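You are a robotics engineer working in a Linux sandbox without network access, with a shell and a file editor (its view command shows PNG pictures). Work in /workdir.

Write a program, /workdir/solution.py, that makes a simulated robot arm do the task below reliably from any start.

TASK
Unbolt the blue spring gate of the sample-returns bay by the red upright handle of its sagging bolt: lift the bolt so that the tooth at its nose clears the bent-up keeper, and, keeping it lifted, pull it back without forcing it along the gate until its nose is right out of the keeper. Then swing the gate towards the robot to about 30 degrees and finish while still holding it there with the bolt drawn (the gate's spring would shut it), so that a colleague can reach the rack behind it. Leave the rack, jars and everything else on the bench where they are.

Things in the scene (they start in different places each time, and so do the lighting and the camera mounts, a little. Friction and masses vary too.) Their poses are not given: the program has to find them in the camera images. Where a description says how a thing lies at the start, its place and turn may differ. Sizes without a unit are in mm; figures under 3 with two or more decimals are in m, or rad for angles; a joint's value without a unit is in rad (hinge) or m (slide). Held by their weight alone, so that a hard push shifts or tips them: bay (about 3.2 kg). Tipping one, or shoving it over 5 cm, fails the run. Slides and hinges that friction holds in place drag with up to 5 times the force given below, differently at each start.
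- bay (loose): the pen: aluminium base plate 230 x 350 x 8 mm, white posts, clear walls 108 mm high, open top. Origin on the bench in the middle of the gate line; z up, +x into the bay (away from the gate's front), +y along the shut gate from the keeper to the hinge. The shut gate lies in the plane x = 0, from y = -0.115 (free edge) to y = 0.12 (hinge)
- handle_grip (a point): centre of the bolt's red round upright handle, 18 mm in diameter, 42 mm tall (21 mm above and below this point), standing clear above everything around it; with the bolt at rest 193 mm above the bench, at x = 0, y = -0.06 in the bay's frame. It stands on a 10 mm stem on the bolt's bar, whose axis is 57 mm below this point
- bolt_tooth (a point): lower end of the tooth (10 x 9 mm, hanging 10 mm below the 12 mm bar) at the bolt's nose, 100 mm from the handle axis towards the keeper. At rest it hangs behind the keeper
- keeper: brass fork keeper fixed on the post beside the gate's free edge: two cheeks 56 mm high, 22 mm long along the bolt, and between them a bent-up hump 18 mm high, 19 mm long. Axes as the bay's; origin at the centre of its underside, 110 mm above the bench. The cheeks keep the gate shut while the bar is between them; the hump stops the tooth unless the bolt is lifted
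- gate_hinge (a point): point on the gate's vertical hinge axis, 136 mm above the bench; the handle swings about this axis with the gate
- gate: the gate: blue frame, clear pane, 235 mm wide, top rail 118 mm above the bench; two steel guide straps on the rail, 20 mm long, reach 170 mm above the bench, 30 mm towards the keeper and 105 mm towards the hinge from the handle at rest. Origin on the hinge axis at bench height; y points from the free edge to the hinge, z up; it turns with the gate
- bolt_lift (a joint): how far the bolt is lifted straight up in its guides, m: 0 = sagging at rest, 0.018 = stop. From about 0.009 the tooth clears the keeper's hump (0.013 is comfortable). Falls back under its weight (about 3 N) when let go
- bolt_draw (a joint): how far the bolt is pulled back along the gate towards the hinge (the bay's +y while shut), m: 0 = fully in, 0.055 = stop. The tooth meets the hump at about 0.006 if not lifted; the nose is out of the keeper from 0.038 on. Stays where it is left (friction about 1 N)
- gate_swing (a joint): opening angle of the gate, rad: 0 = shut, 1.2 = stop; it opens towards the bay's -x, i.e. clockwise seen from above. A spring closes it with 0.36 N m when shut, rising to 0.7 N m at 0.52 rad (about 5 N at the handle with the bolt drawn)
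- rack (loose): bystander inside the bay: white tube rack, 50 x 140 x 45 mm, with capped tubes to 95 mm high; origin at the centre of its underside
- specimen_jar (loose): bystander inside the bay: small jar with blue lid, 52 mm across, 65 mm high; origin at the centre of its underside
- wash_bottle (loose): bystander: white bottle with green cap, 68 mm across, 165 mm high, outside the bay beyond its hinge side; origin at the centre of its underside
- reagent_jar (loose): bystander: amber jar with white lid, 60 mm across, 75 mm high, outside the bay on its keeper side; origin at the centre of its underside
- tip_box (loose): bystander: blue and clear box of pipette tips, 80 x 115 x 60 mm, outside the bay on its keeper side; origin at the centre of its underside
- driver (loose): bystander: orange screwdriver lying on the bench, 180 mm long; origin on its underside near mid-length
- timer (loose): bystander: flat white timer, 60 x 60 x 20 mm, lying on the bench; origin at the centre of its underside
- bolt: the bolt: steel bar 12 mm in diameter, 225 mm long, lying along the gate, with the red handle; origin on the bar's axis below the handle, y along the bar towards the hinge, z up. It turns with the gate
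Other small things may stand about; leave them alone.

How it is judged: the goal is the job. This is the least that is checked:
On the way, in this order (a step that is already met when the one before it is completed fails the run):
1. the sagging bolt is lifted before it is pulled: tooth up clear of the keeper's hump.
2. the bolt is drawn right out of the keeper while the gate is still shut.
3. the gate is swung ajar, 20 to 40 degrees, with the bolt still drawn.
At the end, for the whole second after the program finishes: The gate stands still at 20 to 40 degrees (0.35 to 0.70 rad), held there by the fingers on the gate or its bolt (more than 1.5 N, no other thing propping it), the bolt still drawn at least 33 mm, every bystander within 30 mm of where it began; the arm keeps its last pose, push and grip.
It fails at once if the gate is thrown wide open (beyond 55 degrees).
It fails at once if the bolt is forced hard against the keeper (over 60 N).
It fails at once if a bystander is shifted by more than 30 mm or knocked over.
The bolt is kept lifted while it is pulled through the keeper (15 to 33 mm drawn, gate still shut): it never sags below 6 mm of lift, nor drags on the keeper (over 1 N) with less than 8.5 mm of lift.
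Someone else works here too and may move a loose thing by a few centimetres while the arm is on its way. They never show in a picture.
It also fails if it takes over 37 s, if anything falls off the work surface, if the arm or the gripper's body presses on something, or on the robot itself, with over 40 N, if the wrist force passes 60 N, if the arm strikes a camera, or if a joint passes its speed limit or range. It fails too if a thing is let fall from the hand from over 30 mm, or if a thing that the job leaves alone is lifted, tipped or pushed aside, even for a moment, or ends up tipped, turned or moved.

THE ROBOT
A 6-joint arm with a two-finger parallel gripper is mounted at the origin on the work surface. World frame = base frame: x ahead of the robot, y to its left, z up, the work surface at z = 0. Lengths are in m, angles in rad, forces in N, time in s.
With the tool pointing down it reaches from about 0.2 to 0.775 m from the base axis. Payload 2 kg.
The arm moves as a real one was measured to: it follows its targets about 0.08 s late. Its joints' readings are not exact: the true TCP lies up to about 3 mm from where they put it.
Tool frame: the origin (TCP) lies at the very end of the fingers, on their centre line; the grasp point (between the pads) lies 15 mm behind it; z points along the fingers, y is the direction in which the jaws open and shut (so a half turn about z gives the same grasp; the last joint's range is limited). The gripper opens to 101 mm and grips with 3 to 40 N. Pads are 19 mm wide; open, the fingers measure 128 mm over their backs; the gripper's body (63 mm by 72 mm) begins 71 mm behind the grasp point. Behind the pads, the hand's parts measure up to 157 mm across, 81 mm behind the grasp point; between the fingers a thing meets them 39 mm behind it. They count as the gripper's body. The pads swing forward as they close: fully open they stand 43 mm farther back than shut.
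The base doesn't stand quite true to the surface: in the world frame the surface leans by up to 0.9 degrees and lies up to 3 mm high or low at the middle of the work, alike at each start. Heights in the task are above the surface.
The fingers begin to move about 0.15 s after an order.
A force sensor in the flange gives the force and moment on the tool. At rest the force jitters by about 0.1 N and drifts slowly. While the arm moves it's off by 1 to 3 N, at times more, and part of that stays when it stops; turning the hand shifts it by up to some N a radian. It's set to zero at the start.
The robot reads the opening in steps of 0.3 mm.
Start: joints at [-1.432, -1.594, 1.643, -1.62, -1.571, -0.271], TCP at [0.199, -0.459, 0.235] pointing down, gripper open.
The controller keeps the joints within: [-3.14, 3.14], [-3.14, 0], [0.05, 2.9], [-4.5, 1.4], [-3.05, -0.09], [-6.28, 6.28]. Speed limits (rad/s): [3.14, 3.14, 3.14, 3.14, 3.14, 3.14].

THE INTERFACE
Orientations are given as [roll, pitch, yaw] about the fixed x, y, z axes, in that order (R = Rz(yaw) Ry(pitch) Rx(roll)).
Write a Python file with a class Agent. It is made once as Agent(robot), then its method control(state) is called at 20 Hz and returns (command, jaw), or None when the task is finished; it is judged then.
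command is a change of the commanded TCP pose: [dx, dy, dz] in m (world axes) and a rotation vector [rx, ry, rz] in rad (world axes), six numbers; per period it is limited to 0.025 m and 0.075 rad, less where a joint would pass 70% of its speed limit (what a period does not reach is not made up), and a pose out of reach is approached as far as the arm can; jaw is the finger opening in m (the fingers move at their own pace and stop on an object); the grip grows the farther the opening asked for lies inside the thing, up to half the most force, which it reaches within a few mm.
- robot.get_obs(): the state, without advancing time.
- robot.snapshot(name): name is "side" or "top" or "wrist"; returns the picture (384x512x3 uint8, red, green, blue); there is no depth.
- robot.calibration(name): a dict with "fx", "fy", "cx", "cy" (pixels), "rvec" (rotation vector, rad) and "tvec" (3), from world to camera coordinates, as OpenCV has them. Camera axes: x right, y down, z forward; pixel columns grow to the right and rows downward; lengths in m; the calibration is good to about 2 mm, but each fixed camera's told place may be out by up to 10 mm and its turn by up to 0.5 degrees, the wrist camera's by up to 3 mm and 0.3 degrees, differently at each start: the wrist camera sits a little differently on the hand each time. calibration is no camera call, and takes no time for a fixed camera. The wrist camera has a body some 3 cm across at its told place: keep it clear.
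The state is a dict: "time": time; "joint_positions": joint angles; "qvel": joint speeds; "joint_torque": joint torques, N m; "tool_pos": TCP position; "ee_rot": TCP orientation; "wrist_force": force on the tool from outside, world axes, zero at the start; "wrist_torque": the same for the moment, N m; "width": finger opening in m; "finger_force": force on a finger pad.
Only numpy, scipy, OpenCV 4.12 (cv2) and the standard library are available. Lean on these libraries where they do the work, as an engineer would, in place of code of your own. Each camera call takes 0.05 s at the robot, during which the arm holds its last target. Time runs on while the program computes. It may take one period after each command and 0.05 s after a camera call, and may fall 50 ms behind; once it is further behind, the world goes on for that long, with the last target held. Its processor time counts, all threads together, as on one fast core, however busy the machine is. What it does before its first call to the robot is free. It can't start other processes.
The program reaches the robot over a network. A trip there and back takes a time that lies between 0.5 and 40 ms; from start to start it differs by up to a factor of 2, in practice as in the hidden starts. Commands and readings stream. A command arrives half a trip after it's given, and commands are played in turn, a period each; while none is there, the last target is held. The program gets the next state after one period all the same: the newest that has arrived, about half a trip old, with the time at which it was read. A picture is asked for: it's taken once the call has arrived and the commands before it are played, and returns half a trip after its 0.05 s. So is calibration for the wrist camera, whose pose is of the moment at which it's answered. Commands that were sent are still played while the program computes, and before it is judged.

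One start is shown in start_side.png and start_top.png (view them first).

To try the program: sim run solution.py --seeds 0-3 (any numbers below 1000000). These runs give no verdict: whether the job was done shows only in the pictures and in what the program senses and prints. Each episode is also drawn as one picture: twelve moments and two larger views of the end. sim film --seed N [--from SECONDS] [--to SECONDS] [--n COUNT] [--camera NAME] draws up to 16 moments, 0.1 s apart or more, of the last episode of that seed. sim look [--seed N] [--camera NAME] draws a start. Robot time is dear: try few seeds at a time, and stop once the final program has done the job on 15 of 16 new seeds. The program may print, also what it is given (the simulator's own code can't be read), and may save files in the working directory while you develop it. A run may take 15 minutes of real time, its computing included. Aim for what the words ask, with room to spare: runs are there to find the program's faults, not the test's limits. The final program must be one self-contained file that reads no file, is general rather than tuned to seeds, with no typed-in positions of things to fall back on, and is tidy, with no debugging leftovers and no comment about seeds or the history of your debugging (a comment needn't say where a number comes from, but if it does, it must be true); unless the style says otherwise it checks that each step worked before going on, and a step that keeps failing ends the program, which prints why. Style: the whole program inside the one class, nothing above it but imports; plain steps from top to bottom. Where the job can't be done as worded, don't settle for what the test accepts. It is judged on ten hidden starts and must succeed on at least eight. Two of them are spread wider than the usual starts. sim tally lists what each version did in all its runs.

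View /workdir/start_side.png

View /workdir/start_top.png

```bash
cd /workdir; ls -la; sim --help; sim run --help; sim look --help; sim film --help; python3 -c "import cv2,scipy,numpy;print(cv2.__version__,scipy.__version__,numpy.__version__)"; nproc
```

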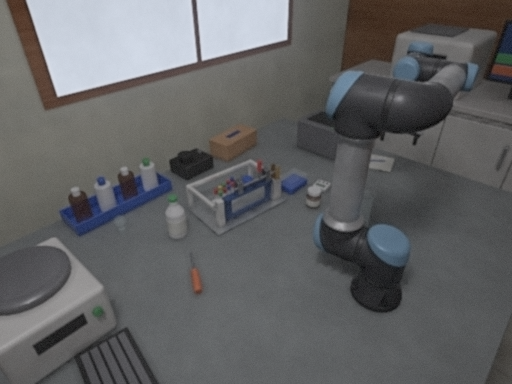

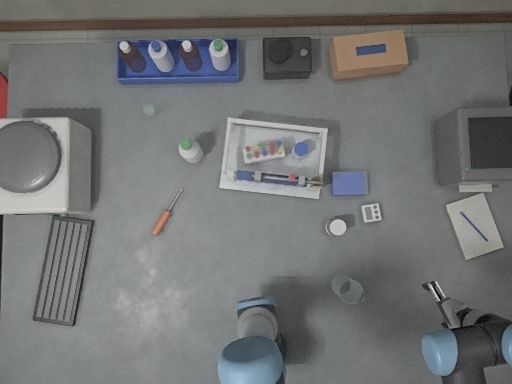

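```text
total 520
drwxr-xr-x  3 agent agent   4096 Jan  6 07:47 .
drwxr-xr-x 23 root  root    4096 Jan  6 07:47 ..
drwxr-xr-x  2 agent agent   4096 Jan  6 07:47 pics
-rw-r--r--  1 agent agent 259898 Jan  1  1970 start_side.png
-rw-r--r--  1 agent agent 256233 Jan  1  1970 start_top.png
usage: sim [-h] {run,look,film,tally} ...

positional arguments:
  {run,look,film,tally}

options:
  -h, --help            show this help message and exit
usage: sim run [-h] [--seeds SEEDS] [--film] program

positional arguments:
  program

options:
  -h, --help     show this help message and exit
  --seeds SEEDS
  --film
usage: sim look [-h] [--seed SEED] [--camera CAMERA]

options:
  -h, --help       show this help message and exit
  --seed SEED
  --camera CAMERA
usage: sim film [-h] [--seed SEED] [--from START] [--to STOP] [--n N]
                [--camera CAMERA]

options:
  -h, --help       show this help message and exit
  --seed SEED
  --from START
  --to STOP
  --n N
  --camera CAMERA
4.12.0 1.16.1 2.3.5
4
```

```bash
cd /workdir; for s in 1 2 3; do sim look --seed $s --camera top; done; sim look --seed 1 --camera wrist; sim tally; ls pics
```

```text
picture: /workdir/pics/look_1.png
picture: /workdir/pics/look_2.png
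picture: /workdir/pics/look_3.png
picture: /workdir/pics/look_4.png
no runs yet
look_1.png
look_2.png
look_3.png
look_4.png
```

```bash
cd /workdir; python3 -c "
import cv2,numpy as np
ims=[cv2.imread(f'pics/look_{i}.png') for i in range(1,5)]
print([i.shape for i in ims])
cv2.imwrite('m.png',np.vstack([np.hstack(ims[:2]),np.hstack(ims[2:])]))
a=cv2.imread('start_top.png')[100:220,200:360]; b=cv2.imread('start_side.png')[140:260,160:320]
cv2.imwrite('z.png',cv2.resize(np.hstack([a,b]),None,fx=5,fy=5,interpolation=cv2.INTER_CUBIC))
"
```

View /workdir/m.png

View /workdir/z.png

```text
[(384, 512, 3), (384, 512, 3), (384, 512, 3), (384, 512, 3)]
```

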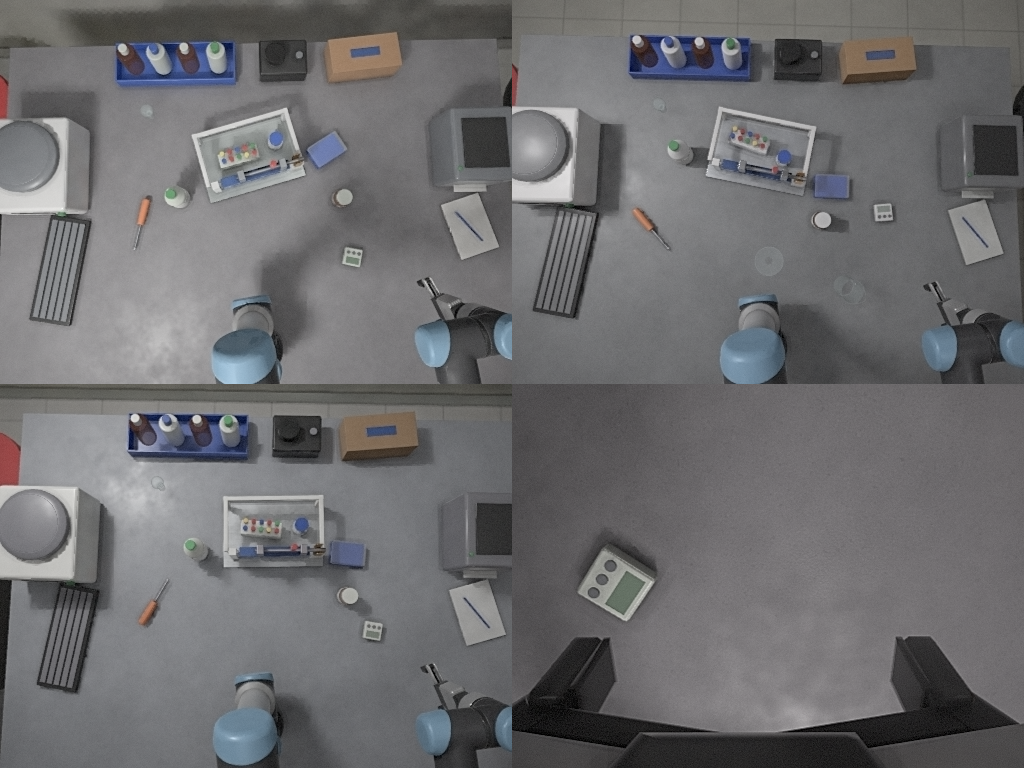

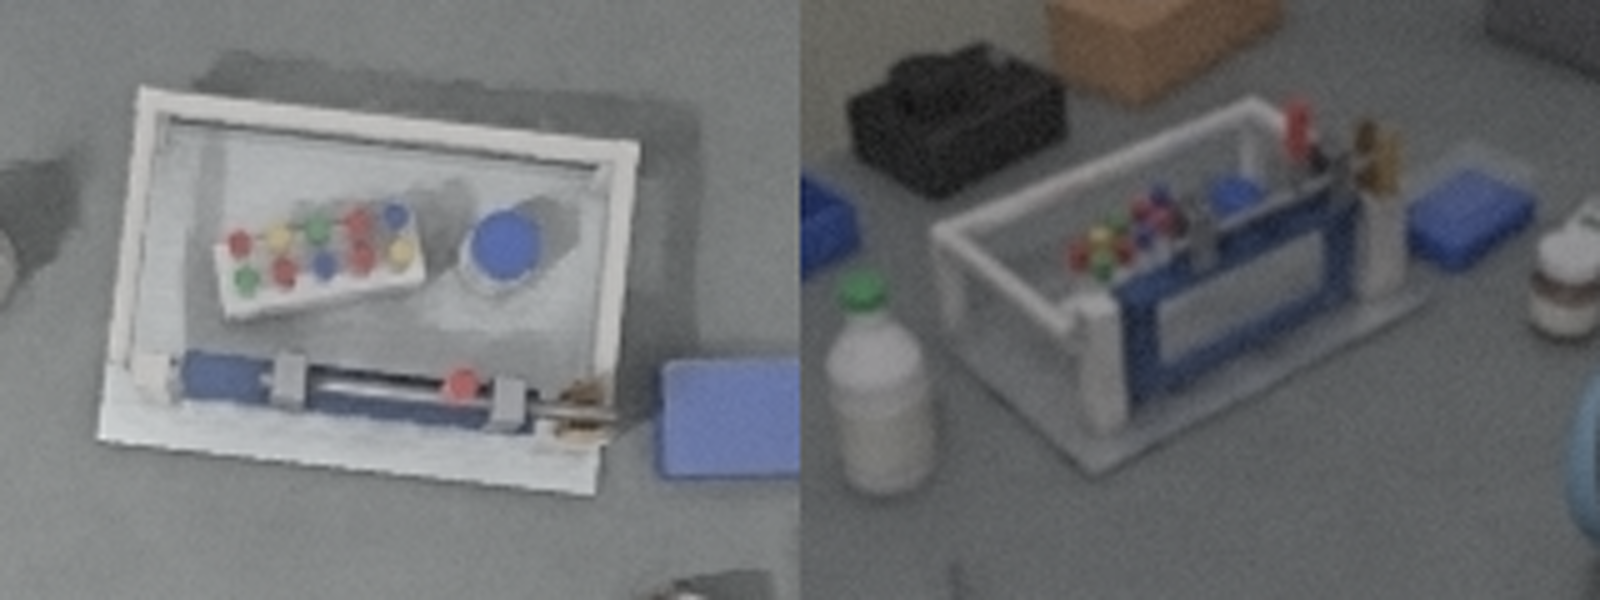

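```bash
cd /workdir; mkdir -p d; cat > probe.py <<'E'
import numpy as np, cv2, pickle
from scipy.spatial.transform import Rotation as Rot
class Agent:
    def __init__(s, robot):
        s.r=robot; s.g=s.run(); s.log=[]; s.shots=[]
    def control(s, st):
        s.st=st; s.log.append(st)
        return next(s.g,None)
    def shot(s,n):
        im=s.r.snapshot(n); c=s.r.calibration(n); s.shots.append((n,im,c,s.r.get_obs()))
    def move(s,p,R,T):
        p0,R0=s.p.copy(),s.R; rv=(R*R0.inv()).as_rotvec(); n=int(T*20); last=0
        for i in range(1,n+1):
            u=i/n; u=u*u*(3-2*u)
            yield np.r_[(p-p0)*(u-last),rv*(u-last)],0.1
            last=u
        s.p,s.R=np.array(p),R
        for i in range(8): yield np.zeros(6),0.1
    def run(s):
        print(s.st)
        s.p=np.array(s.st['tool_pos']); s.R=Rot.from_euler('xyz',s.st['ee_rot'])
        for n in ('top','side','wrist'):
            s.shot(n); print(n,s.shots[-1][2])
        c=s.shots[-1][2]; Rc=Rot.from_rotvec(np.ravel(c['rvec'])).as_matrix(); C=-Rc.T@np.ravel(c['tvec'])
        print('cam in tool',s.R.inv().apply(C-s.p), s.R.inv().as_matrix()@Rc.T)
        down=lambda y: Rot.from_euler('xyz',[np.pi,0,y])
        y0=s.st['ee_rot'][2]
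        yield from s.move(np.array([0.3,-0.35,0.36]),s.R,1.0)
        k=np.round((y0+1.2-np.pi/2)/np.pi)*np.pi+np.pi/2
        print('yaw',y0,k)
        yield from s.move(np.array([0.47,-0.05,0.36]),down(k),2.0)
        s.shot('wrist');s.shot('top');s.shot('side')
        yield from s.move(np.array([0.47,-0.05,0.28]),down(k),1.0)
        s.shot('wrist')
        yield from s.move(np.array([0.47,-0.05,0.30]),down(k-np.pi/2),2.0)
        s.shot('wrist')
        print(s.st)
        pickle.dump((s.shots,s.log),open('d/probe.pkl','wb'))
E
sim run probe.py --seeds 3
```

```text
seed 3: ran (9.62 s)
  peaks (forces smoothed over 0.04 s; joint_speed as a share of its limit): {'wrist_N': 1.12, 'joint_speed': 0.37}
  printed:
    {'time': 0.0, 'joint_positions': array([-1.432296, -1.5939  ,  1.6434  , -1.6203  , -1.5708  , -0.271296]), 'qvel': array([-0.00065916,  0.00077514, -0.00014756,  0.00037722, -0.00089357,
           -0.00064731]), 'joint_torque': array([ 2.83880498e-02, -2.15227130e+01, -2.25233170e+01, -2.40081176e+00,
            2.58630182e-02, -6.24526828e-03]), 'tool_pos': array([ 0.19921854, -0.45859058,  0.23499387]), 'ee_rot': array([ 3.14158813e+00, -2.55450898e-06, -1.16100000e+00]), 'wrist_force': array([0., 0., 0.]), 'wrist_torque': array([-0.01035289,  0.00162155,  0.00789227]), 'finger_force': 0.0, 'width': 0.10082}
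    top {'fx': 366.92426799463385, 'fy': 366.92426799463385, 'cx': 256.31435548809594, 'cy': 192.37585002999964, 'rvec': array([ 2.21146875, -2.16074766,  0.05256445]), 'tvec': array([0.00855537, 0.50647902, 1.26904483])}
    side {'fx': 358.6376783135476, 'fy': 358.6376783135476, 'cx': 256.6785418395383, 'cy': 194.22426576406326, 'rvec': array([ 0.93087084, -2.30901837,  1.27126633]), 'tvec': array([0.3595403 , 0.32224824, 1.08145608])}
    wrist {'fx': 418.39035946093077, 'fy': 418.39035946093077, 'cx': 252.10561967667428, 'cy': 190.78014254579418, 'rvec': array([-0.61403147,  2.94747156,  0.56731432]), 'tvec': array([-0.00337934,  0.38853868,  0.59671979])}
    cam in tool [ 0.08235172  0.00244726 -0.17478274] [[ 1.11614745e-03 -9.28496973e-01 -3.71338290e-01]
     [ 9.99999123e-01  7.71851219e-04  1.07579790e-03]
     [-7.12257185e-04 -3.71339165e-01  9.28497020e-01]]
    yaw -1.16100000000097 1.5707963267948966
    {'time': 8.2083, 'joint_positions': array([-0.393432, -1.655388,  1.535172, -1.450572, -1.5708  , -0.015324]), 'qvel': array([-1.30633290e-03, -1.40765581e-03,  7.81114489e-05, -5.88683953e-04,
            7.66347906e-04,  7.24654856e-04]), 'joint_torque': array([-1.71673712e-01, -1.85471452e+01, -2.23711419e+01, -2.41245920e+00,
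            6.25152518e-02,  1.58394285e-02]), 'tool_pos': array([ 0.46999973, -0.05000065,  0.29999372]), 'ee_rot': array([ 3.14158911e+00,  8.38210324e-06, -3.78108000e-01]), 'wrist_force': array([-0.99211512, -0.16431001, -1.15637381]), 'wrist_torque': array([-0.01058537,  0.01346189, -0.0104953 ]), 'finger_force': 0.0, 'width': 0.099968}
seed 3 drawn, picture: /workdir/pics/film_1_3.png
1 run
```

```bash
cd /workdir; python3 -c "
import cv2,numpy as np,pickle
S,L=pickle.load(open('d/probe.pkl','rb'))
for s in S: print(s[0],s[3]['time'],s[3]['tool_pos'],s[3]['ee_rot'])
ims=[S[i][1][...,::-1] for i in (3,6,7,5)]
cv2.imwrite('m.png',cv2.resize(np.vstack([np.hstack(ims[:2]),np.hstack(ims[2:])]),None,fx=1.7,fy=1.7,interpolation=cv2.INTER_CUBIC))
"
```

View /workdir/m.png

```text
top 0.0667 [ 0.19921854 -0.45859058  0.23499387] [ 3.14158813e+00 -2.55450898e-06 -1.16100000e+00]
side 0.1417 [ 0.19921304 -0.45859297  0.23499387] [ 3.14158813e+00 -2.55450898e-06 -1.16101200e+00]
wrist 0.2417 [ 0.19921854 -0.45859058  0.23499387] [ 3.14158813e+00 -2.55450898e-06 -1.16100000e+00]
wrist 4.15 [ 0.47000196 -0.05000157  0.35999654] [3.14158904e+00 3.72907311e-06 1.19269200e+00]
top 4.225 [ 0.46999826 -0.05000004  0.35999534] [-3.14158427e+00  3.54514823e-06  1.19269200e+00]
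side 4.3 [ 0.46999608 -0.04999913  0.36000078] [3.14158904e+00 3.72907311e-06 1.19269200e+00]
wrist 5.8083 [ 0.46999935 -0.05000049  0.28000056] [3.14158904e+00 3.72907311e-06 1.19269200e+00]
wrist 8.3083 [ 0.46999821 -0.05000002  0.29999916] [ 3.14158892e+00 -3.61648784e-06 -3.78108000e-01]
```

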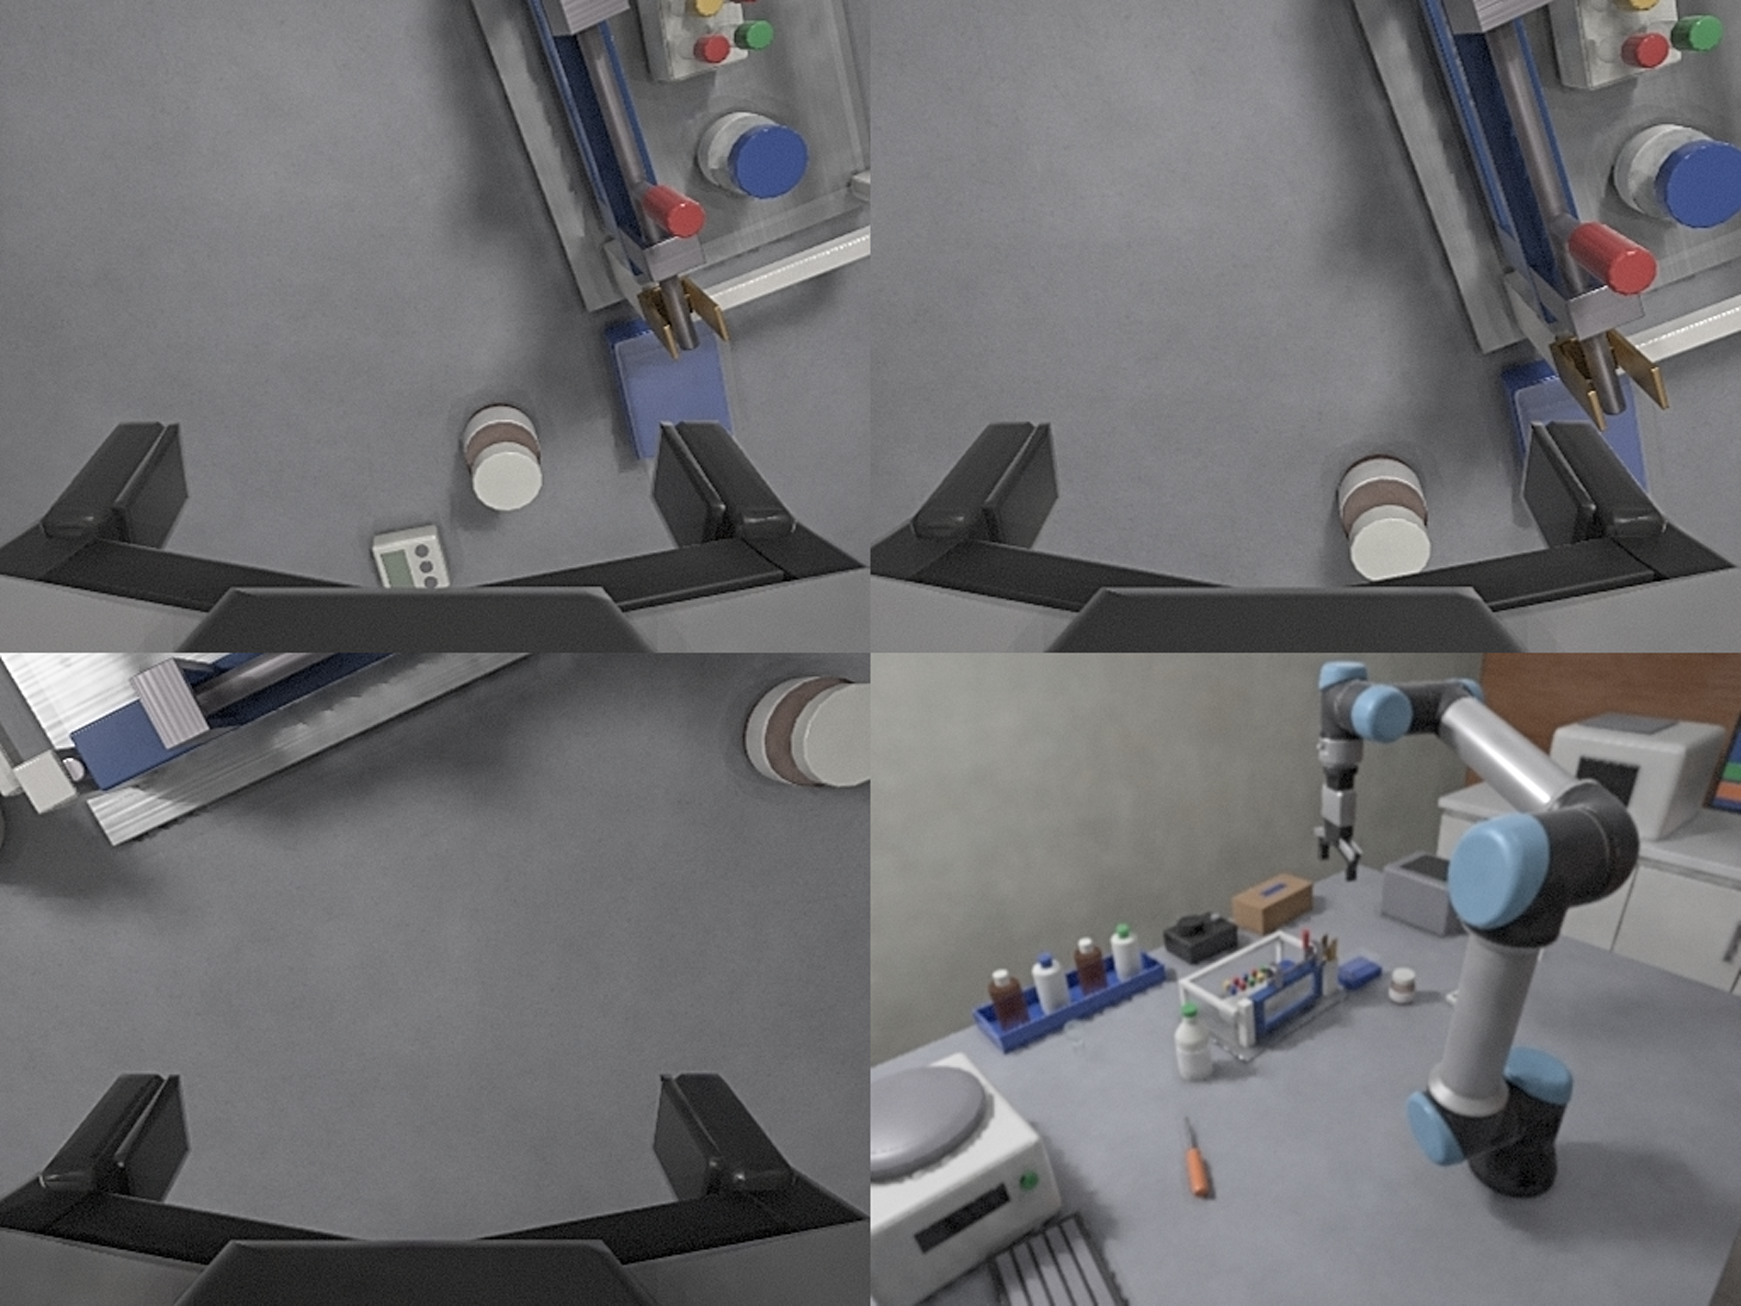

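```bash
cd /workdir; for s in $(seq 10 33); do f=$(sim look --seed $s --camera top | awk '{print $2}'); cp $f d/top_$s.png; done
python3 -c "
import cv2,numpy as np,pickle
from scipy.spatial.transform import Rotation as Rot
ims=[cv2.imread(f'd/top_{i}.png')[50:280,130:410] for i in range(10,34)]
cv2.imwrite('m.png',np.vstack([np.hstack(ims[i:i+6]) for i in range(0,24,6)]))
S,L=pickle.load(open('d/probe.pkl','rb'))
for n,im,c,st in S:
  if n=='wrist':
    Rc=Rot.from_rotvec(c['rvec']).as_matrix(); C=-Rc.T@c['tvec']; R=Rot.from_euler('xyz',st['ee_rot'])
    print(R.inv().apply(C-st['tool_pos']))
for l in L[::6]: print(round(l['time'],2),l['tool_pos'].round(4),l['wrist_force'].round(2))
"
```

View /workdir/m.png

```text
[ 0.08235172  0.00244726 -0.17478274]
[ 0.08235145  0.002443   -0.17478506]
[ 0.08235072  0.00244589 -0.17478125]
[ 0.08235305  0.00244617 -0.17478196]
0.0 [ 0.1992 -0.4586  0.235 ] [0. 0. 0.]
0.54 [ 0.21   -0.4469  0.2482] [-0.71 -0.24 -0.64]
0.84 [ 0.2497 -0.4045  0.2975] [-0.35  1.18 -1.84]
1.14 [ 0.2893 -0.3618  0.3467] [ 0.2   0.21 -0.97]
1.44 [ 0.3001 -0.35    0.36  ] [-0.02 -0.51 -0.59]
1.74 [ 0.3001 -0.3498  0.36  ] [ 0.02 -1.35 -0.3 ]
2.04 [ 0.3105 -0.3315  0.3599] [-1.72 -1.26 -0.16]
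2.34 [ 0.3369 -0.2851  0.36  ] [-0.35  0.02 -1.08]
2.64 [ 0.3724 -0.2225  0.36  ] [ 0.6   0.98 -2.42]
2.94 [ 0.4102 -0.1558  0.36  ] [-2.53 -0.85 -1.63]
3.24 [ 0.4434 -0.0972  0.36  ] [-1.7  -1.81 -0.76]
3.54 [ 0.4651 -0.0587  0.36  ] [-2.87 -0.02 -0.43]
3.84 [ 0.47 -0.05  0.36] [-2.39 -1.02 -0.38]
4.4 [ 0.47   -0.05    0.3598] [-2.33 -1.08  0.03]
4.7 [ 0.4701 -0.05    0.3426] [-2.   -0.77  0.96]
5.0 [ 0.47   -0.05    0.3083] [-2.06 -1.41 -0.75]
5.3 [ 0.4699 -0.05    0.2825] [-1.89 -1.1  -0.8 ]
5.6 [ 0.47 -0.05  0.28] [-1.95 -1.49 -0.15]
6.01 [ 0.47   -0.05    0.2802] [-2.39 -0.85 -0.46]
6.31 [ 0.47   -0.05    0.2821] [-2.52 -0.26 -0.56]
6.61 [ 0.47   -0.05    0.2856] [-1.48 -0.18 -0.04]
6.91 [ 0.47 -0.05  0.29] [-1.32 -0.46 -0.94]
7.21 [ 0.47   -0.05    0.2944] [-1.01  0.56 -1.09]
7.51 [ 0.47   -0.05    0.2979] [-0.46  0.08 -1.46]
7.81 [ 0.47   -0.05    0.2998] [-1.29 -0.57 -0.95]
8.11 [ 0.47 -0.05  0.3 ] [-0.68 -0.02 -0.86]
```

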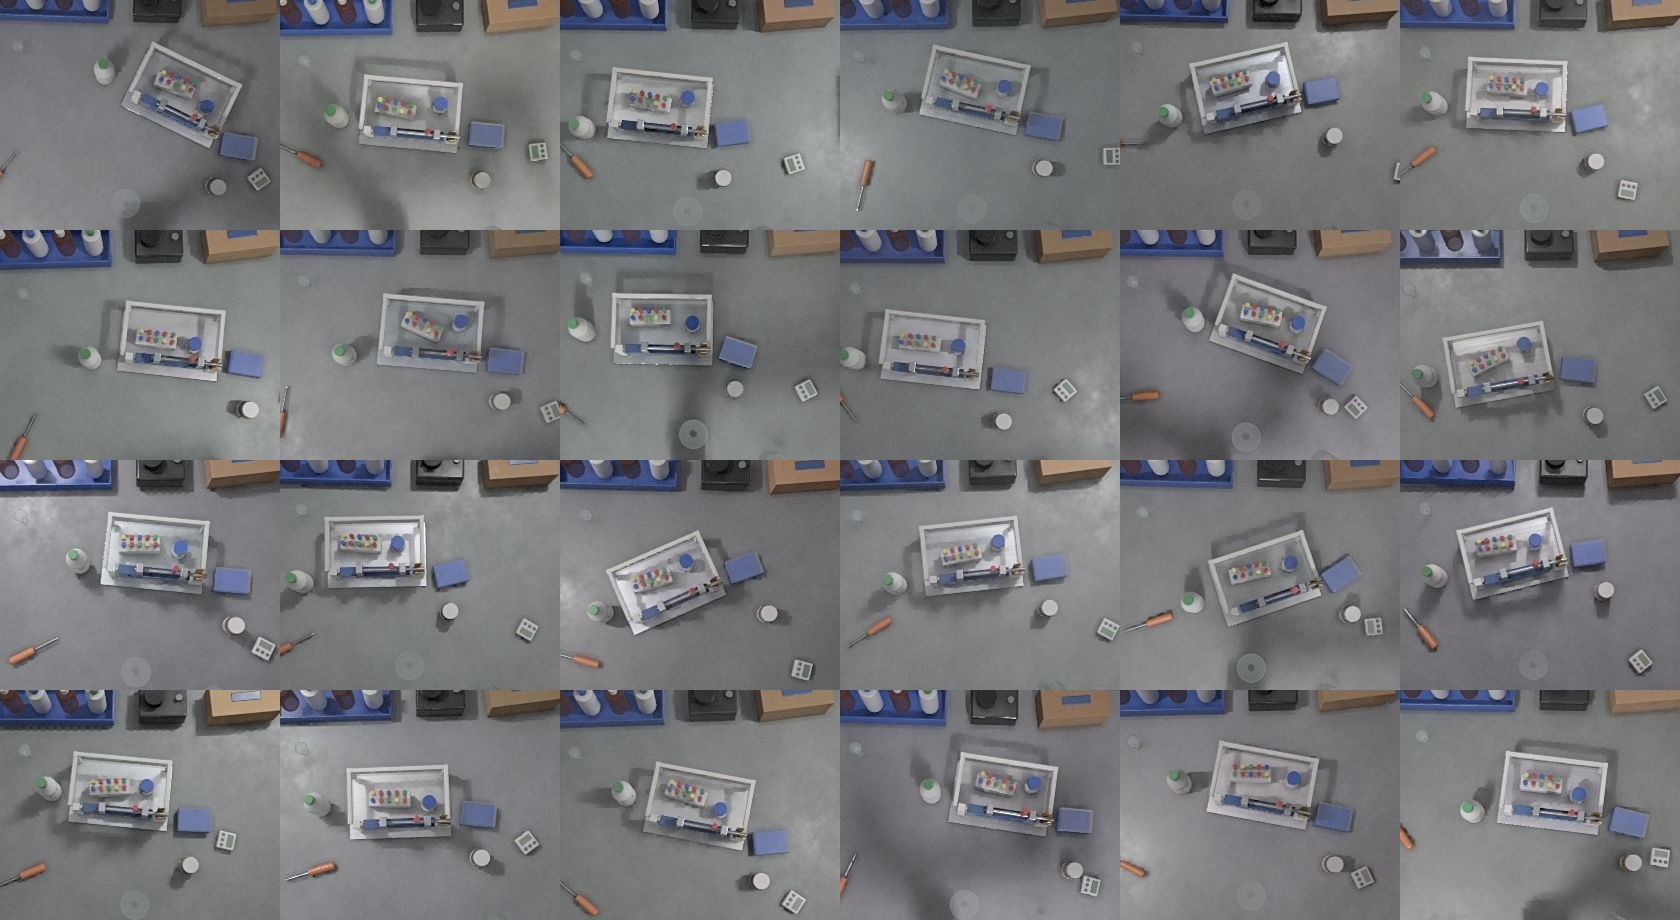

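```bash
cd /workdir; cat > p1.py <<'E'
import cv2,numpy as np,pickle,time
from scipy.spatial.transform import Rotation as Rot
from scipy.optimize import least_squares
from scipy.ndimage import map_coordinates
S,L=pickle.load(open('d/probe.pkl','rb'))
def cam(c):
    R=Rot.from_rotvec(c['rvec']).as_matrix(); K=np.array([[c['fx'],0,c['cx']],[0,c['fy'],c['cy']],[0,0,1]])
    return K@np.c_[R,c['tvec']]
def proj(P,X):
    q=X@P[:,:3].T+P[:,3]; return q[...,:2]/q[...,2:]
def back(P,uv,z):
    H=np.c_[P[:,:2],P[:,2]*z+P[:,3]]; q=np.linalg.solve(H,np.r_[uv,1]); return np.r_[q[:2]/q[2],z]
def col(im):
    r,g,b=np.moveaxis(cv2.GaussianBlur(im.astype(np.float32),(0,0),0.7),2,0); s=r+g+b+30
    return (r-g-1.0*np.abs(g-b))/s,(b-r)/s
def fit(P,cont,p0):
    a=np.linspace(0,2*np.pi,48,endpoint=False); d=np.c_[np.cos(a),np.sin(a)]
    rim=np.r_[np.c_[.009*d,np.full(48,.021)],np.c_[.009*d,np.full(48,-.021)]]
    seen=(cont@d.T).max(0)+0.3
    r=least_squares(lambda p:(proj(P,p+rim)@d.T).max(0)-seen,p0,loss='soft_l1',x_scale=.001)
    return r.x,np.sqrt(np.mean(r.fun**2))
if __name__=='__main__':
  out=[]
  for i in (3,6):
    n,im,c,st=S[i]; P=cam(c); red,blue=col(im)
    cs,_=cv2.findContours((red>0.11).astype(np.uint8),cv2.RETR_EXTERNAL,cv2.CHAIN_APPROX_NONE)
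    cont=max(cs,key=cv2.contourArea)[:,0].astype(float)
    h,e=fit(P,cont,back(P,cont.mean(0),.193)); print(h,e)
    xs,ys=np.meshgrid(np.arange(-.05,.05,.00025),np.arange(-.12,.2,.00025))
    uv=proj(P,np.stack([h[0]+xs,h[1]+ys,0*xs+.118],-1)).astype(np.float32)
    out.append(cv2.remap(im[...,::-1],uv,None,cv2.INTER_LINEAR))
    out.append(cv2.cvtColor(np.clip(cv2.remap(blue,uv,None,cv2.INTER_LINEAR)*800+50,0,255).astype(np.uint8),cv2.COLOR_GRAY2BGR))
  cv2.imwrite('m.png',np.hstack(out))
  o=[]
  for im in (S[6][1],S[0][1],cv2.imread('d/top_17.png')[...,::-1]):
    o.append(np.hstack([np.clip(x*800+50,0,255) for x in col(im)]))
  cv2.imwrite('z.png',np.vstack(o).astype(np.uint8))
E
python3 p1.py
```

View /workdir/m.png

View /workdir/z.png

```text
[ 0.59050392 -0.09770745  0.1690529 ] 0.47608126604742734
[ 0.5896327  -0.09619383  0.17739954] 0.4525660822264261
```

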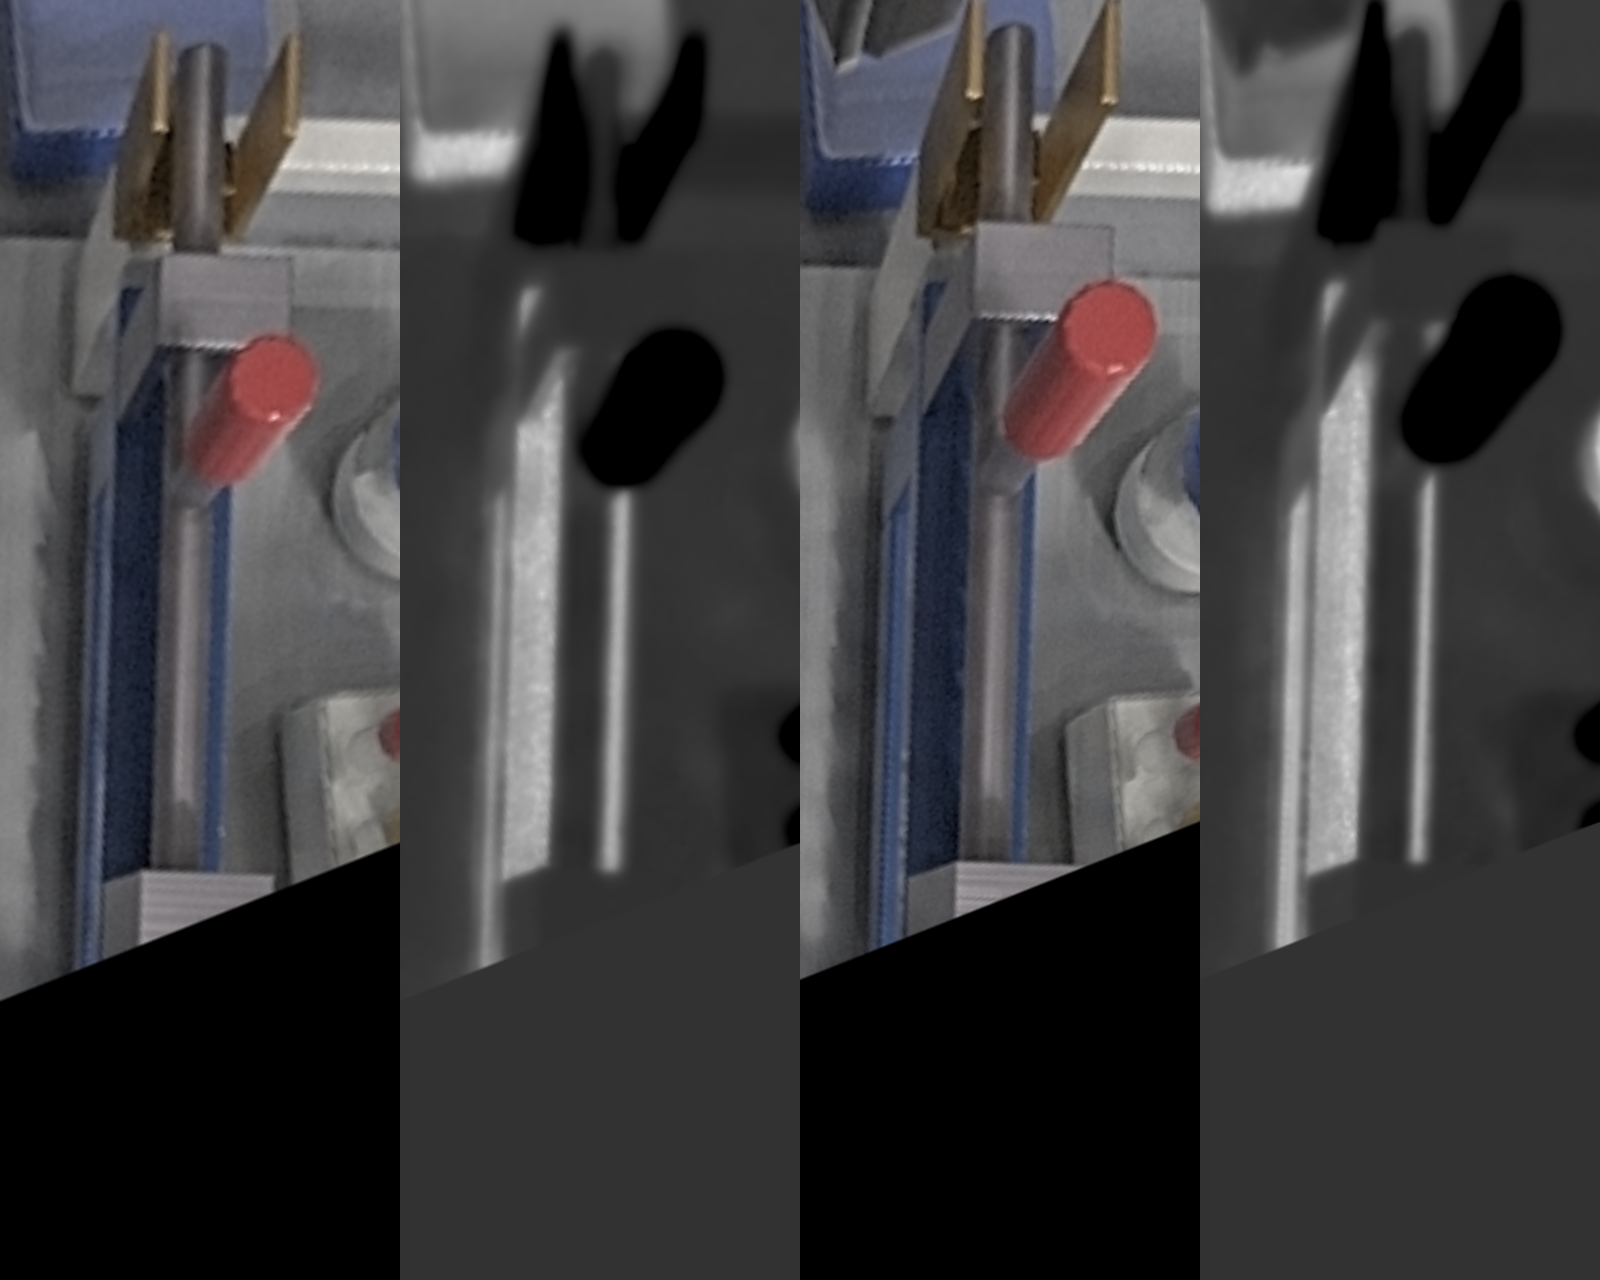

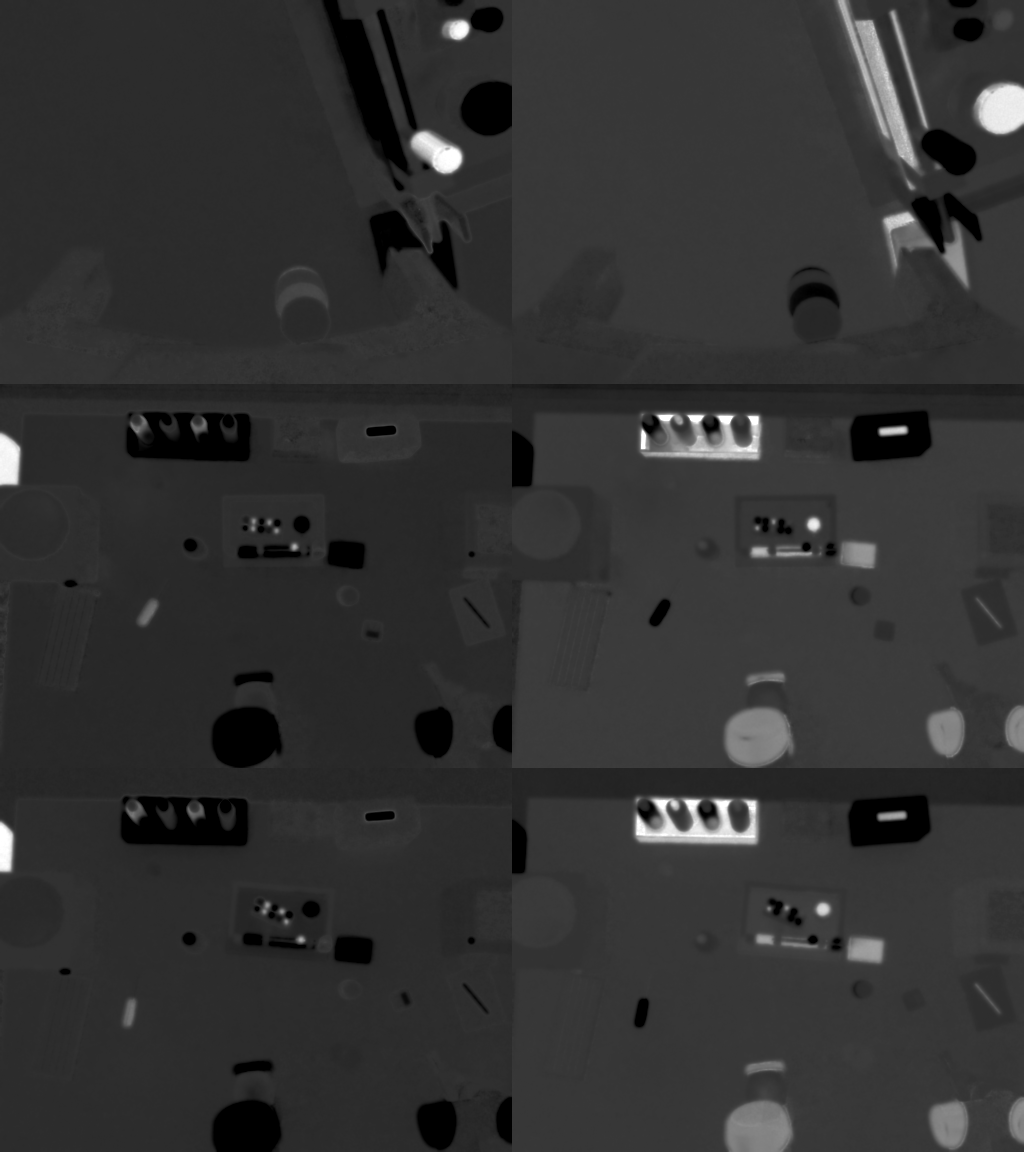

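```bash
cd /workdir; cat > p2.py <<'E'
from p1 import *
a=np.linspace(0,2*np.pi,48,endpoint=False); d=np.c_[np.cos(a),np.sin(a)]
rim=np.r_[np.c_[.009*d,np.full(48,.021)],np.c_[.009*d,np.full(48,-.021)]]
for frac in (.35,.5):
  V=[]
  for i in (3,6):
    n,im,c,st=S[i]; P=cam(c); f=im.astype(np.float32); red=cv2.GaussianBlur(f[...,0]-f[...,1],(0,0),.7)
    r0,_=col(im)
    cs,_=cv2.findContours((r0>0.11).astype(np.uint8),cv2.RETR_EXTERNAL,cv2.CHAIN_APPROX_NONE)
    c0=max(cs,key=cv2.contourArea); m=cv2.drawContours(np.zeros(red.shape,np.uint8),[c0],0,1,-1)
    lev=np.median(red[m>0]); mm=cv2.dilate(m,np.ones((7,7),np.uint8))
    big=cv2.resize(red*mm,None,fx=4,fy=4)
    cs,_=cv2.findContours((big>frac*lev).astype(np.uint8),cv2.RETR_EXTERNAL,cv2.CHAIN_APPROX_NONE)
    cont=(max(cs,key=cv2.contourArea)[:,0]+.5)/4-.5
    seen=(cont@d.T).max(0); V.append((P,seen))
    p0=back(P,cont.mean(0),.193)
    r=least_squares(lambda p:(proj(P,p+rim)@d.T).max(0)-seen,p0,x_scale=.001); print(frac,lev,r.x,r.fun.std())
    r=least_squares(lambda p:(proj(P,p[:3]+rim)@d.T).max(0)-seen+p[3]*1000,np.r_[p0,0],x_scale=.001); print('  bias',r.x,r.fun.std())
  r=least_squares(lambda p:np.concatenate([(proj(P,p[:3]+rim)@d.T).max(0)-seen+p[3]*1000 for P,seen in V]),np.r_[p0,0],x_scale=.001); print('joint',r.x,r.fun.std())
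E
python3 p2.py
```

```text
0.35 65.58532 [ 0.58639934 -0.09153171  0.18656953] 0.4307009463876528
  bias [ 5.87064830e-01 -9.24599395e-02  1.83848671e-01  1.34122415e-04] 0.4302591486932183
0.35 69.21298 [ 0.58721153 -0.0923555   0.18590818] 0.5001004831002248
  bias [ 5.88478562e-01 -9.41154420e-02  1.81975167e-01  3.48776425e-04] 0.4965496113021678
joint [ 5.85356878e-01 -8.98928202e-02  1.91393902e-01 -3.56509470e-04] 0.5039539135402468
0.5 65.58532 [ 0.5914117  -0.09813918  0.16740367] 0.7115079475529447
  bias [ 0.58722596 -0.09231951  0.18445977 -0.00079849] 0.7020470552711371
0.5 69.21298 [ 0.59099914 -0.09728223  0.17501969] 0.7915608877789074
  bias [ 0.58808813 -0.09325022  0.18402961 -0.00077396] 0.7805275573050297
joint [ 0.58572222 -0.09007071  0.19109949 -0.00126137] 0.7658015961314951
```

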